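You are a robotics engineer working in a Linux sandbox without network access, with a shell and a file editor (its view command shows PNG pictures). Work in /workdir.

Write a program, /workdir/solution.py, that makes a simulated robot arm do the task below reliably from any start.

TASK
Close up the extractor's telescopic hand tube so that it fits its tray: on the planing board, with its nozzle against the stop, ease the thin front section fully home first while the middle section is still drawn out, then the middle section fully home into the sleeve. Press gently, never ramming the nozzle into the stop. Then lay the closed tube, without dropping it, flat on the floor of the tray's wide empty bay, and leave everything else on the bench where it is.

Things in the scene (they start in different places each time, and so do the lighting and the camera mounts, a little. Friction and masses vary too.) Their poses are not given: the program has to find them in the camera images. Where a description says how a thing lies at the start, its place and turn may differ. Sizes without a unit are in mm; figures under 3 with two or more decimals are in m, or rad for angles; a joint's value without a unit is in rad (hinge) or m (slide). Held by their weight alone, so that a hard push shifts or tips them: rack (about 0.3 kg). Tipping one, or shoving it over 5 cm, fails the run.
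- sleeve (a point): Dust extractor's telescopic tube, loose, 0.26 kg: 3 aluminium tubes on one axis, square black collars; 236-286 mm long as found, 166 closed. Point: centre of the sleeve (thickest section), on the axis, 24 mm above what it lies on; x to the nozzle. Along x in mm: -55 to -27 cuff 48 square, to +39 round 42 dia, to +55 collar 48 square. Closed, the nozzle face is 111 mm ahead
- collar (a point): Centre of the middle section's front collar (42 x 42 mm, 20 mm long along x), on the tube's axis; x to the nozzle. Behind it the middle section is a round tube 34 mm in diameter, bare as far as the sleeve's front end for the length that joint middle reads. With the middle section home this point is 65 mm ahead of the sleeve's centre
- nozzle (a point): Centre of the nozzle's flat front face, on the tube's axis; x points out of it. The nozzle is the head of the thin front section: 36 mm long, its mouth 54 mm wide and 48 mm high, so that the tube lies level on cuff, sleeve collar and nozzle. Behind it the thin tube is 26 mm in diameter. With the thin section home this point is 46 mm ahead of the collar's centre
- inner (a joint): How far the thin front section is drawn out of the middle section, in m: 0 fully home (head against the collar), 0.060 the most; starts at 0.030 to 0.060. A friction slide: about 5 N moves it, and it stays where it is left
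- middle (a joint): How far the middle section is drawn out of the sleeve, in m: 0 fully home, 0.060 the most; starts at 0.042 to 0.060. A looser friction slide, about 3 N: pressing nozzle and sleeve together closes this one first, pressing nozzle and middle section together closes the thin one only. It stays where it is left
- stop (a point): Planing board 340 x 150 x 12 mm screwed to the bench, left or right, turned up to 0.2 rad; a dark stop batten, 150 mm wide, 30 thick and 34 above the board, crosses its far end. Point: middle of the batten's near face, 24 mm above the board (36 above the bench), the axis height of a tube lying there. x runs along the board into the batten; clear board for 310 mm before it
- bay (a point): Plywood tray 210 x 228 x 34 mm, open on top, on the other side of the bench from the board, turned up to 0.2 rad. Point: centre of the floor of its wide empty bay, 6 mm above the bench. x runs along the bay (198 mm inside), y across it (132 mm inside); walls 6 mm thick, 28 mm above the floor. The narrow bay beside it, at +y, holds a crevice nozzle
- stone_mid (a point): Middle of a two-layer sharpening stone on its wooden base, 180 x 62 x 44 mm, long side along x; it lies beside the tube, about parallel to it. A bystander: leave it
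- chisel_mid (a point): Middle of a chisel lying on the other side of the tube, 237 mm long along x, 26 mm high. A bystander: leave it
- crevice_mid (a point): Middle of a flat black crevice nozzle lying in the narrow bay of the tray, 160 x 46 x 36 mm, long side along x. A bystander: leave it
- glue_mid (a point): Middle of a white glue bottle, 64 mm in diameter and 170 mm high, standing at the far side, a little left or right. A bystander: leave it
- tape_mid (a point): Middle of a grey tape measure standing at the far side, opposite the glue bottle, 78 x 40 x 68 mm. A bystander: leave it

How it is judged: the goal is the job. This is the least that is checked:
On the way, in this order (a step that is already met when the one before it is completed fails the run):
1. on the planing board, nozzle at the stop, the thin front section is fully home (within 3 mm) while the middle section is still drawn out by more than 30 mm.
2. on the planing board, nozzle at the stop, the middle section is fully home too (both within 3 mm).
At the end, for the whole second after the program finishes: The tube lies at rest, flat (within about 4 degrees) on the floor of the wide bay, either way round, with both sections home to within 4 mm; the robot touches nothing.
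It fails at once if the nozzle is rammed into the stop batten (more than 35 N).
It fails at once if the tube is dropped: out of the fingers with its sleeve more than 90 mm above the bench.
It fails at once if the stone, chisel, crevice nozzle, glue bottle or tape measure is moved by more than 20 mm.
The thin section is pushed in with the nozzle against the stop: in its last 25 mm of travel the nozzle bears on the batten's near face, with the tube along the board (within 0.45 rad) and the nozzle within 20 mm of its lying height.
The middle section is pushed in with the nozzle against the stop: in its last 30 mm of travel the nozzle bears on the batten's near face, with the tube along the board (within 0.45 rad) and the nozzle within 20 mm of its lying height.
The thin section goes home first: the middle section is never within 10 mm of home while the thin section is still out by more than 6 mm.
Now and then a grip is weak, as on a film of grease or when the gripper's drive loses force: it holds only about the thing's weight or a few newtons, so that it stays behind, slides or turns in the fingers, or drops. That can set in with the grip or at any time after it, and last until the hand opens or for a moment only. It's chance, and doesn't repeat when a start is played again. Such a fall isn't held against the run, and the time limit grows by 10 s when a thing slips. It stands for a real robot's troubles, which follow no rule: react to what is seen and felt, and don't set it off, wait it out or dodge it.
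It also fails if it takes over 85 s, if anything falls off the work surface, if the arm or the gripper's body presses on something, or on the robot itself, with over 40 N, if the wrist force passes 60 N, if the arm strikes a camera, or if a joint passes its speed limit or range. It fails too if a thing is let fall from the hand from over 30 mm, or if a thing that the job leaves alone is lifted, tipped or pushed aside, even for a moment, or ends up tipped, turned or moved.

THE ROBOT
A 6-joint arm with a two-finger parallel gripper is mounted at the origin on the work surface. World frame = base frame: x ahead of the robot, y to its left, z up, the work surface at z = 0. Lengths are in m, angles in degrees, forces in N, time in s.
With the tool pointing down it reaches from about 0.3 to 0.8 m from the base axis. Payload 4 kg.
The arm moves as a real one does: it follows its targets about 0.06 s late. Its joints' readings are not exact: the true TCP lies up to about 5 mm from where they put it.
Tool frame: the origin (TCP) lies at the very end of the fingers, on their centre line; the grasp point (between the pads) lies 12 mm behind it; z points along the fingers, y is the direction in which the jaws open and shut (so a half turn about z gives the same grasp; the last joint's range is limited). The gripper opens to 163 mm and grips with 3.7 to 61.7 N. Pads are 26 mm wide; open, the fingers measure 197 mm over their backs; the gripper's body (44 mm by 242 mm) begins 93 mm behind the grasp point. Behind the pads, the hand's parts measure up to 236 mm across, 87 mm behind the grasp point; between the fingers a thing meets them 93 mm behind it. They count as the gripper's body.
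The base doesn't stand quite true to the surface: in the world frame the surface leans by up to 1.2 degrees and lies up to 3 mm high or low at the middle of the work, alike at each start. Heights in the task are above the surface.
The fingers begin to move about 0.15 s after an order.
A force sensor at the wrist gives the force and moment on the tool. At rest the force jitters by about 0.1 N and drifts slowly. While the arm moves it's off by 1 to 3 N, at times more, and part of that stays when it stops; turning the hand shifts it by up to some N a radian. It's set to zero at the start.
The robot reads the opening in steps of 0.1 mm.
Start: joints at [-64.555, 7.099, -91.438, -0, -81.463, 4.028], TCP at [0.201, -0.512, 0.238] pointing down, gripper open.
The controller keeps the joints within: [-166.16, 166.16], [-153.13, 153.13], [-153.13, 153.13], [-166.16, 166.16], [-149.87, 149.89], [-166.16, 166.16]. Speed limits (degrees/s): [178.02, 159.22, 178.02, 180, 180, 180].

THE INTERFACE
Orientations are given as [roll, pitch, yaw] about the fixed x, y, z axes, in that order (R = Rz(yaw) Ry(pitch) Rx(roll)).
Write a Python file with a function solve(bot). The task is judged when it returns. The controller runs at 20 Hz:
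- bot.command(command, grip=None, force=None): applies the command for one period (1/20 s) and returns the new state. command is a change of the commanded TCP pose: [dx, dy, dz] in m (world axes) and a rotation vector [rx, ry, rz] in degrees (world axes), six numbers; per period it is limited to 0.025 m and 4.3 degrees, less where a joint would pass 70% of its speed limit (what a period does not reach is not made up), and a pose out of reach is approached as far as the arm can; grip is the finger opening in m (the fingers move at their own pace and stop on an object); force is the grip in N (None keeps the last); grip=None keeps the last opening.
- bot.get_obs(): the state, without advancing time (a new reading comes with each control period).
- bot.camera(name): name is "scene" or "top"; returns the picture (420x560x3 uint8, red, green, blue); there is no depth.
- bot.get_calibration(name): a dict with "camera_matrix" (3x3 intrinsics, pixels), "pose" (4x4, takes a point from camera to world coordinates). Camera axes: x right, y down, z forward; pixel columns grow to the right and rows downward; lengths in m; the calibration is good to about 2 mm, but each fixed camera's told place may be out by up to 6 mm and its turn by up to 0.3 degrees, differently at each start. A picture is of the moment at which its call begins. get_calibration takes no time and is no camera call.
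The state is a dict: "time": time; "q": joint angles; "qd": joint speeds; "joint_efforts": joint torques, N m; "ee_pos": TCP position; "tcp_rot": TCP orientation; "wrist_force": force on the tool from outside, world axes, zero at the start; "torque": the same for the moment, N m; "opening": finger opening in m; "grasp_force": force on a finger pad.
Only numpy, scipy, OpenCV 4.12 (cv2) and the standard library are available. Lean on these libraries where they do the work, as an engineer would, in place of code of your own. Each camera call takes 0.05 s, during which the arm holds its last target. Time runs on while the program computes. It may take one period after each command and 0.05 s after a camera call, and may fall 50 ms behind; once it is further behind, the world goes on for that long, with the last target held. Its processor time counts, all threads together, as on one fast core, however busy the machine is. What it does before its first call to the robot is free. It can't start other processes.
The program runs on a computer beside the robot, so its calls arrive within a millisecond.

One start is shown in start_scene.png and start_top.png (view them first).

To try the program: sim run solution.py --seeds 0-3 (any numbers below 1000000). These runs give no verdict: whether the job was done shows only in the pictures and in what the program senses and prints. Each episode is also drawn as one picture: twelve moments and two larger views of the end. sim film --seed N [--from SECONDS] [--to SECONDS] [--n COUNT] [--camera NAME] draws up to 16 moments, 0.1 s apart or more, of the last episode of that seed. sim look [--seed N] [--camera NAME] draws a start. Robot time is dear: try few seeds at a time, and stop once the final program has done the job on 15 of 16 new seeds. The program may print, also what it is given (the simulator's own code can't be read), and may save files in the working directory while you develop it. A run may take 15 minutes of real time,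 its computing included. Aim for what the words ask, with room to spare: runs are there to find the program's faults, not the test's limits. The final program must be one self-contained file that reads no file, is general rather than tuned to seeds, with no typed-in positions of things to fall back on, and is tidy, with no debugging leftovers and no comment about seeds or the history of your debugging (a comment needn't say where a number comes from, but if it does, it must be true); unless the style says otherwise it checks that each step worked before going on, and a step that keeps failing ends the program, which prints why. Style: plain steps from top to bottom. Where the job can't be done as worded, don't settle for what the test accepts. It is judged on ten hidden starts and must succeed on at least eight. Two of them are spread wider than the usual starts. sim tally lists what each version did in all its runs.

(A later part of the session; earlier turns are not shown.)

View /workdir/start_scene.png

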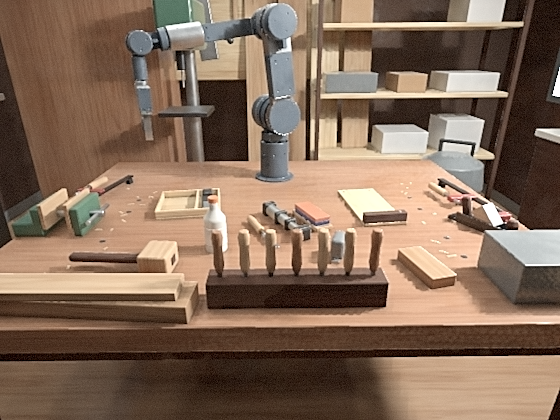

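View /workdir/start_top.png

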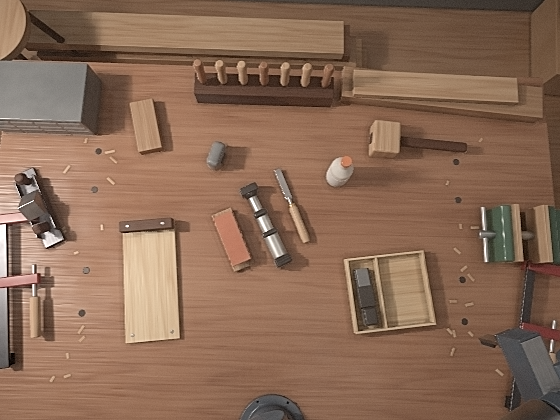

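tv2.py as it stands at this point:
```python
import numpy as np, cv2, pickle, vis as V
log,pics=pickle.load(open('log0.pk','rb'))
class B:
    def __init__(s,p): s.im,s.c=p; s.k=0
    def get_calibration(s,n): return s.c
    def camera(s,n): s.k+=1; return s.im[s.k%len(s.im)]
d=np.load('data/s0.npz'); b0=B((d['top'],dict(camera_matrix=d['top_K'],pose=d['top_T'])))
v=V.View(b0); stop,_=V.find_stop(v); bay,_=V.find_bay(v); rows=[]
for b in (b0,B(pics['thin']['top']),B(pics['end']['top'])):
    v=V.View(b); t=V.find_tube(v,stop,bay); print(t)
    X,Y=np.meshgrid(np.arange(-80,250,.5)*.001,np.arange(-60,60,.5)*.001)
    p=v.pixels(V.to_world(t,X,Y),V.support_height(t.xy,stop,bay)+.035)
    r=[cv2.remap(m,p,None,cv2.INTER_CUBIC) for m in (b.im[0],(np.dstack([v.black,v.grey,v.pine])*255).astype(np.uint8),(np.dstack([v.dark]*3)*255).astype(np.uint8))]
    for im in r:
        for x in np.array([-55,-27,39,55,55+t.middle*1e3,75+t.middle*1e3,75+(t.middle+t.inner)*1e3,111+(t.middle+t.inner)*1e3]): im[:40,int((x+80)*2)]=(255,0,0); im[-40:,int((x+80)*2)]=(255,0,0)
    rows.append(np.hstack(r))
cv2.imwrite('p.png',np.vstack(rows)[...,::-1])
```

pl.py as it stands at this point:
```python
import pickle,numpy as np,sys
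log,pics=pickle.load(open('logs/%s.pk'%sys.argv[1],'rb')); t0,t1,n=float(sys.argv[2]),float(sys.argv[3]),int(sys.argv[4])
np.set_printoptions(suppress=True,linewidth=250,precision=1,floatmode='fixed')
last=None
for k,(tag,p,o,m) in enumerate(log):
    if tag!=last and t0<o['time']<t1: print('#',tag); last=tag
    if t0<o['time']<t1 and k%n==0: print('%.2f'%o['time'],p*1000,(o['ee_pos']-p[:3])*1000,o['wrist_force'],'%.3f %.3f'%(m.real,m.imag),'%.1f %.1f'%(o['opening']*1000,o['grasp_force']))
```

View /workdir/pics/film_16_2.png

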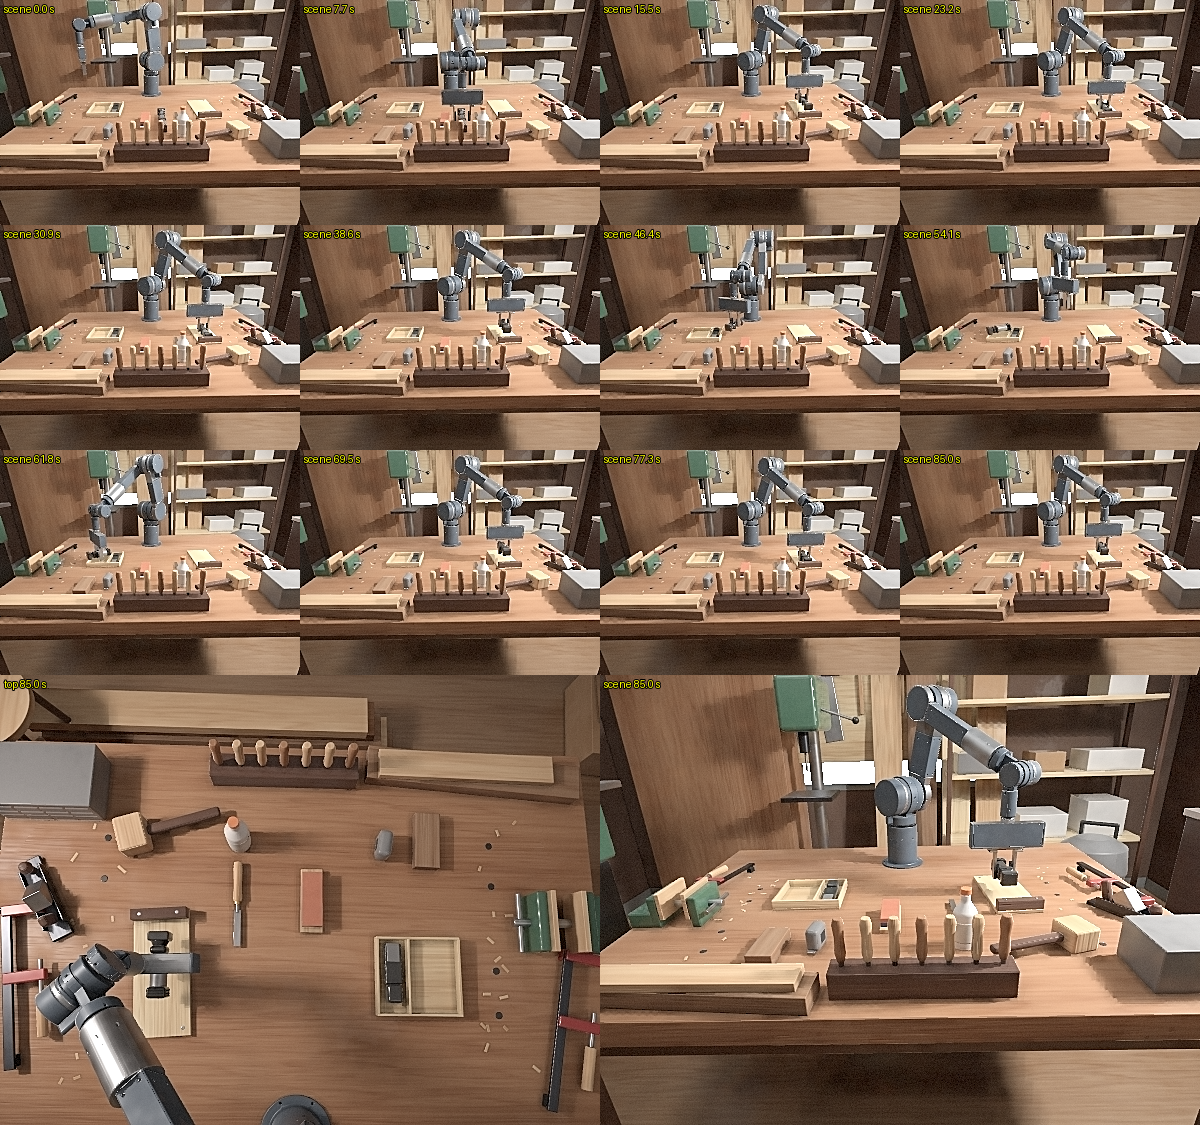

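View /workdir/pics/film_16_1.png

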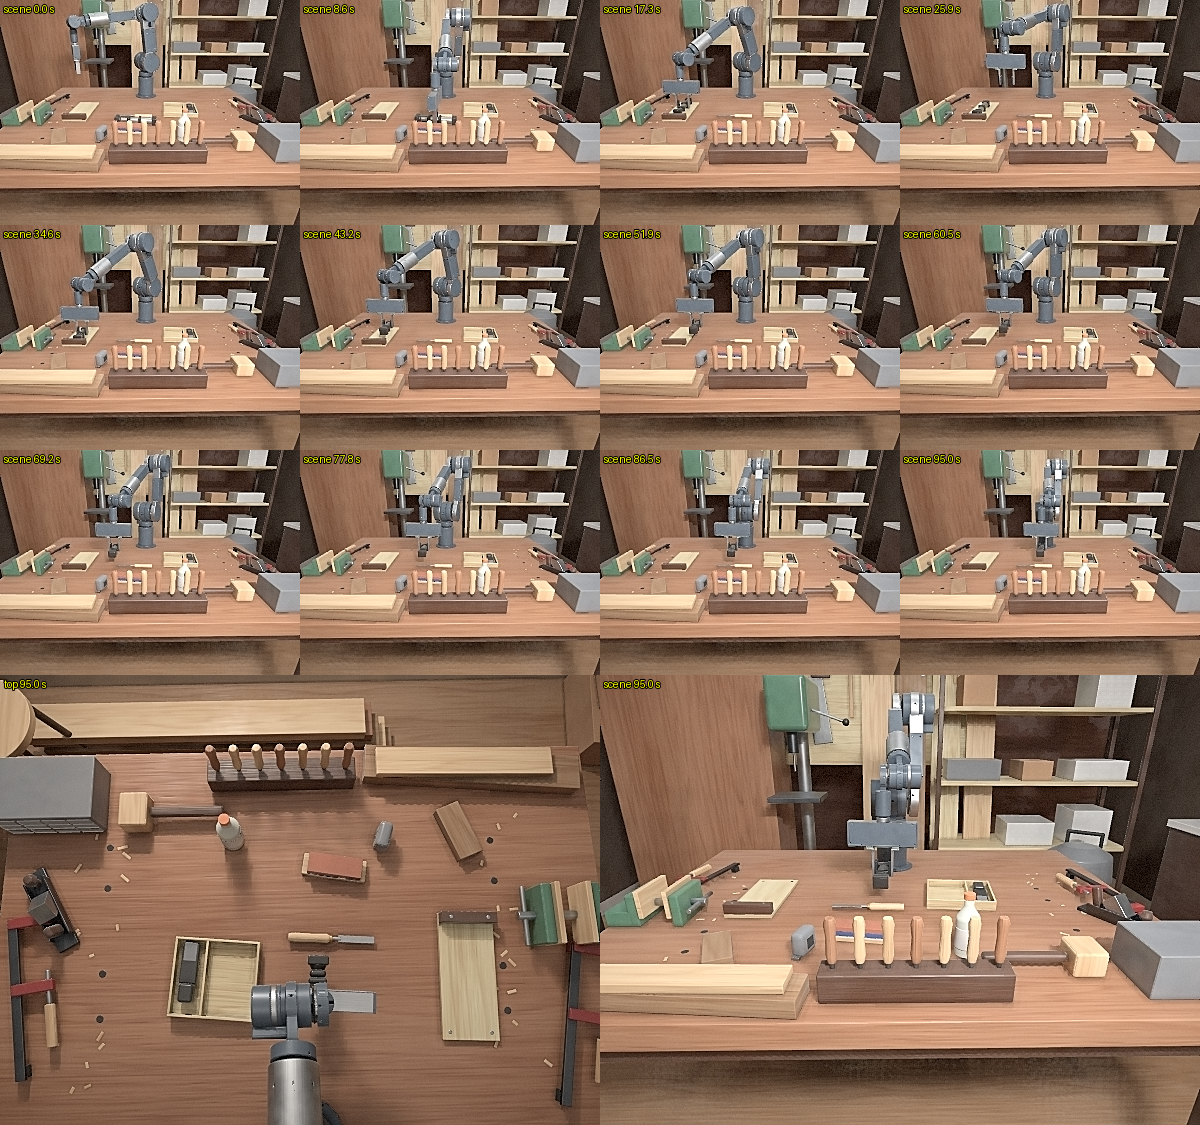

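```bash
cd /workdir; cat > an.py <<'E'
import pickle,numpy as np,sys,cv2
def plot(n):
    log,_=pickle.load(open('logs/%s.pk'%n,'rb'))
    t=np.array([l[2]['time'] for l in log]); im=np.full((420,1900,3),255,np.uint8); T=max(t[-1],1); T=min(T,float(sys.argv[1]))
    m=np.array([l[3] for l in log]); F=np.array([l[2]['wrist_force'] for l in log])
    def ln(y,y0,k,c): cv2.polylines(im,[np.c_[t/T*1890,y0-np.clip(y*k,-75,75)].astype(np.int32)],False,c)
    for y0 in (80,230): cv2.line(im,(0,y0),(1900,y0),(200,200,200))
    for d in(-40,40): cv2.line(im,(0,80+d),(1900,80+d),(230,230,230))
    ln(m.real,80,400,(255,0,0));ln(m.imag,80,400,(0,0,255)); ln(F[:,0],230,4,(0,0,255)); ln(F[:,2],230,4,(255,0,0))
    ln(np.array([l[2]['grasp_force'] for l in log]),400,1.5,(0,150,0)); ln(np.array([l[2]['opening'] for l in log]),400,800,(0,0,0)); ln(np.array([l[1][2] for l in log]),400,350,(255,0,255))
    for s in range(0,int(T),5): cv2.putText(im,str(s),(int(s/T*1890),415),0,.4,(0,0,0))
    cv2.putText(im,n,(5,15),0,.5,(0,0,0)); return im
cv2.imwrite('p.png',np.vstack([plot(n) for n in sys.argv[2:]]))
E
python3 an.py 55 89845834 70239415 999253313
cat > tv2.py <<'E'
import numpy as np, cv2, pickle, sys, solution as V
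class B:
    def __init__(s,p): s.p=p; s.k=-1
    def get_calibration(s,n): return s.p[0][2]
    def camera(s,n): s.k+=1; return s.p[s.k][1]
rows=[]; fm=V.fit_model
def f(*a):
    global maps,match
    maps=a[1]; r=fm(*a); match=r[1]; return r
V.fit_model=f
for n in sys.argv[1:]:
  log,pics=pickle.load(open('logs/%s.pk'%n,'rb')); ts=np.array([l[2]['time'] for l in log])
  for k in range(0,len(pics),3):
    v=V.View(B(pics[k:k+3])); near=None
    if k==0: be=V.Bench(v)
    else: near=[l[1][:2] for l in log if l[2]['time']<pics[k][0] and l[1][2]<.19][-1]
    try: t=be.find_tube(v,near)
    except V.Setback as e: print(n,k,e); continue
    print(n,k//3,np.round(np.hstack(t)*1000,1),round(match,2),np.round(np.array([*V.to_local(be.stop,V.to_world(t,V.nose(t))),*V.to_local(be.bay,V.to_world(t,.028))])*1000,1))
    X,Y=np.meshgrid(np.arange(-80,250,.7)*.001,np.arange(-50,50,.7)*.001)
    p=v.pixels(V.to_world(t,X,Y),be.support(t.xy)+.035)
    r=[cv2.remap(m,p,None,cv2.INTER_CUBIC) for m in (pics[k][1],(np.dstack([maps[0],maps[1],maps[0]])*255).astype(np.uint8))]
    for im in r:
        for x in np.array([-55,-27,39,55,55+t.middle*1e3,75+t.middle*1e3,75+(t.middle+t.inner)*1e3,111+(t.middle+t.inner)*1e3]): im[:30,int((x+80)/.7)]=(255,0,0); im[-30:,int((x+80)/.7)]=(255,0,0)
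    rows.append(np.hstack(r))
if len(rows)%2: rows.append(rows[0]*0)
cv2.imwrite('p2.png',np.vstack([np.hstack(rows[i:i+2]) for i in range(0,len(rows),2)])[...,::-1])
E
python3 tv2.py 89845834 70239415 999253313
```

View /workdir/p.png

View /workdir/p2.png

```text
89845834 0 [  605.9    16.  -1693.8    46.4    36.8] 0.83 [  41.6  266.4  227.1 -197.2]
89845834 1 [ 372.7 -432.   -13.8   49.3    3.8] 0.7 [   5.4    7.5   63.9 -634.2]
70239415 0 [ 692.7   72.4 3136.5   53.5   43.8] 0.89 [ -87.  -298.2  254.7  436.6]
70239415 1 [385.7 371.1  53.9  55.3   2.7] 0.84 [  3.2   3.3   3.7 736.6]
70239415 2 [  386.6  -361.6 -1000.2     0.      8.6] 0.77 [-155.3 -830.6   -8.3  -21.2]
999253313 0 [  469.8    71.7 -1716.4    50.3    24.7] 0.8 [-169.8 -474.4   94.6  408.5]
999253313 1 [423.8 359.3  73.   49.8   3.4] 0.79 [1.200e+00 6.000e-01 1.408e+02 7.227e+02]
999253313 2 [ 419.6 -388.4  220.6    0.     4.1] 0.79 [ -94.7 -729.7   -4.4   -6.5]
```

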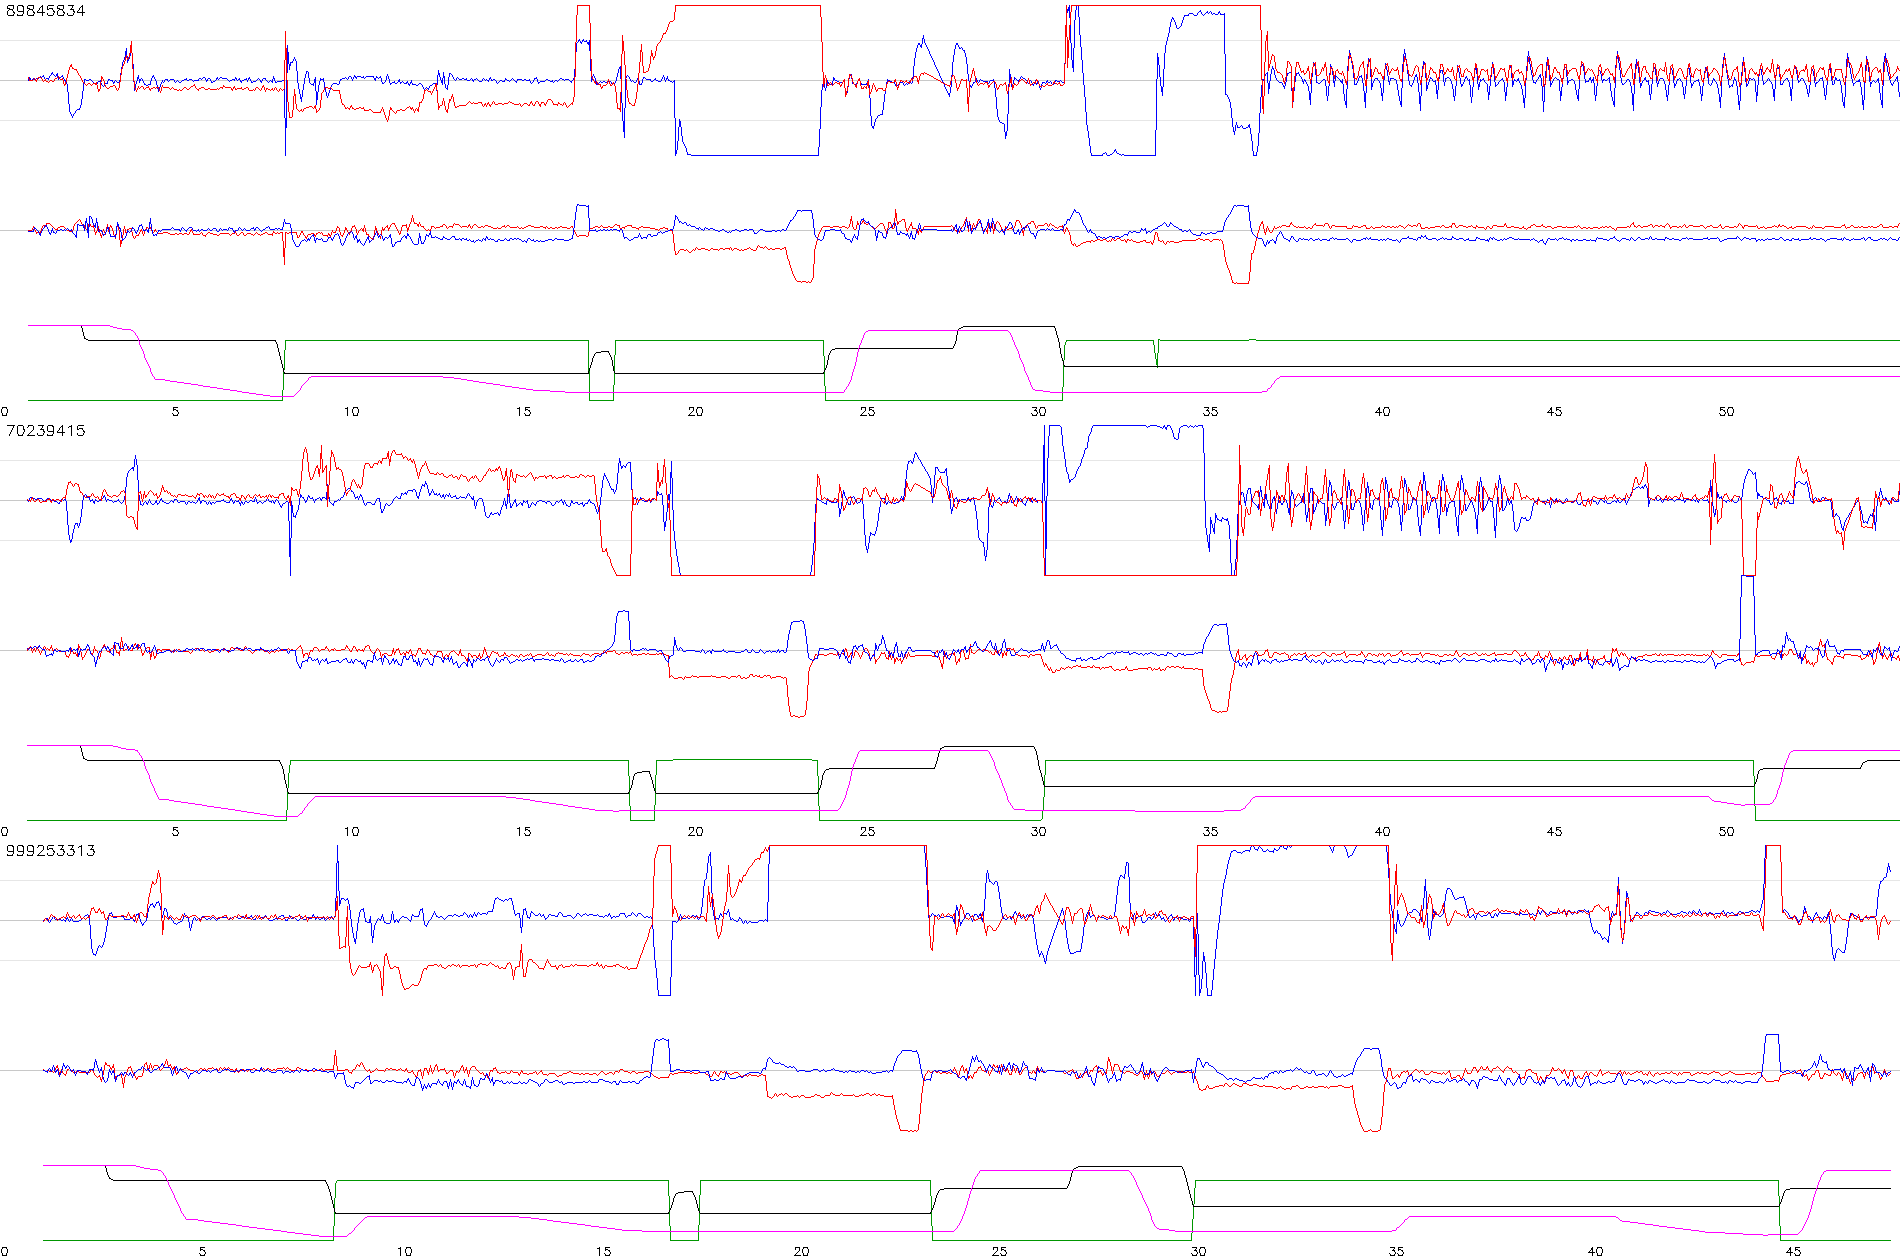

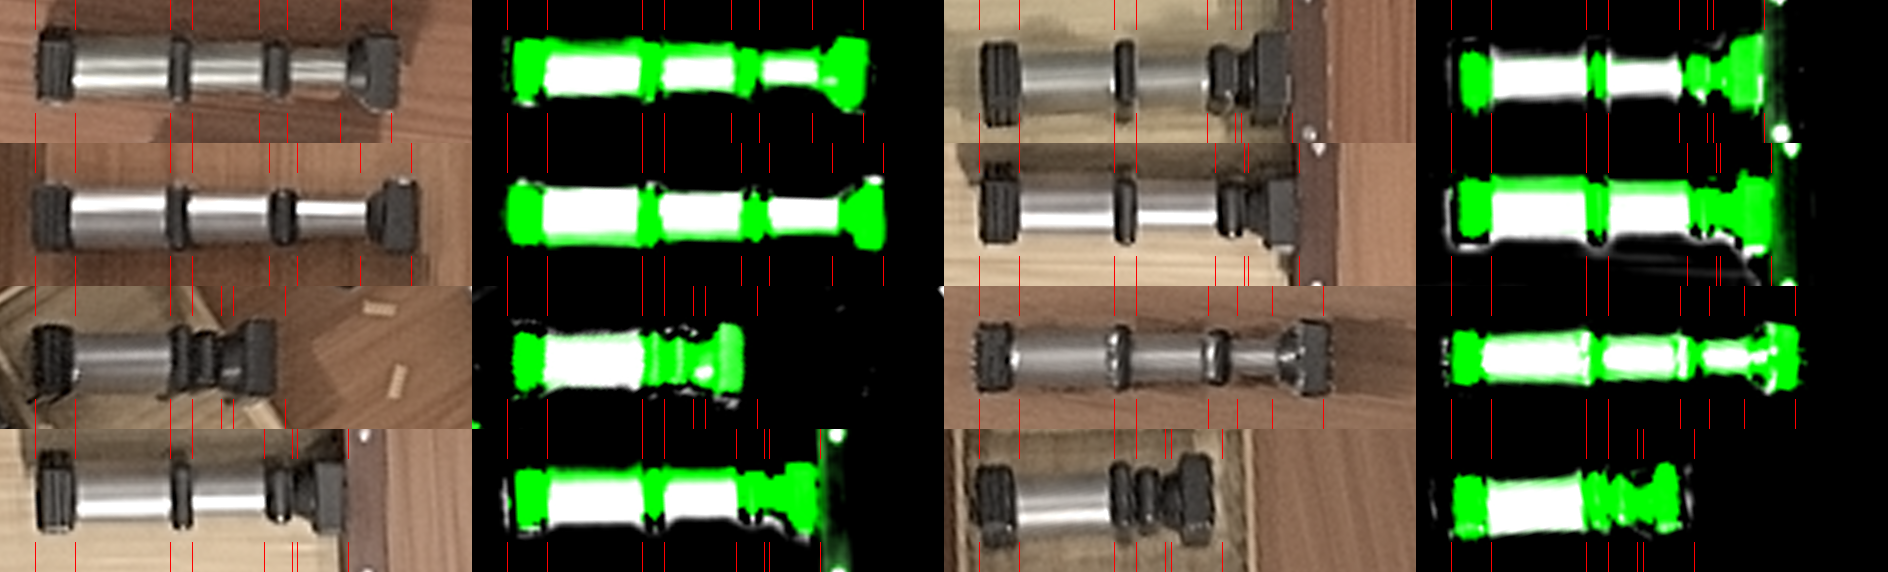

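```bash
cd /workdir; cat > an2.py <<'E'
import pickle,numpy as np,sys
for n in sys.argv[1:]:
    log,_=pickle.load(open('logs/%s.pk'%n,'rb'))
    m=np.array([l[3] for l in log])[1:]; log=log[:-1]
    p=np.array([complex(*l[2]['ee_pos'][:2]) for l in log]); yaw=np.radians([l[2]['tcp_rot'][2] for l in log])
    a=np.r_[0,np.diff(p,2),0]/.0025*np.exp(-1j*yaw)*1j
    c=np.array(['carry' in l[0] and 'carry/move' not in l[0] for l in log]); idx=np.where(c)[0]
    for seg in np.split(idx,np.where(np.diff(idx)>1)[0]+1):
        seg=seg[2:]
        out=[]
        for k in (0,.08,.11,.13,.15):
          for w in (3,5):
            r=np.convolve(m[seg]-k*a[seg],np.ones(w)/w,'valid'); out.append('%.3f'%abs(r-r[0]).max())
        print(n,len(seg),out)
E
python3 an2.py 89845834 70239415 999253313
```

```text
89845834 73 ['0.049', '0.042', '0.024', '0.015', '0.016', '0.012', '0.013', '0.012', '0.016', '0.016']
89845834 1151 ['0.070', '0.046', '0.056', '0.023', '0.053', '0.018', '0.052', '0.019', '0.050', '0.022']
70239415 107 ['0.062', '0.065', '0.029', '0.037', '0.029', '0.027', '0.029', '0.020', '0.029', '0.021']
70239415 260 ['0.079', '0.060', '0.039', '0.027', '0.025', '0.016', '0.024', '0.013', '0.024', '0.016']
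70239415 105 ['0.076', '0.047', '0.042', '0.023', '0.035', '0.019', '0.033', '0.016', '0.032', '0.015']
70239415 88 ['0.060', '0.034', '0.037', '0.018', '0.036', '0.017', '0.035', '0.018', '0.035', '0.023']
999253313 73 ['0.058', '0.055', '0.037', '0.032', '0.030', '0.024', '0.025', '0.019', '0.022', '0.016']
999253313 100 ['0.067', '0.087', '0.032', '0.037', '0.022', '0.018', '0.024', '0.013', '0.027', '0.014']
```

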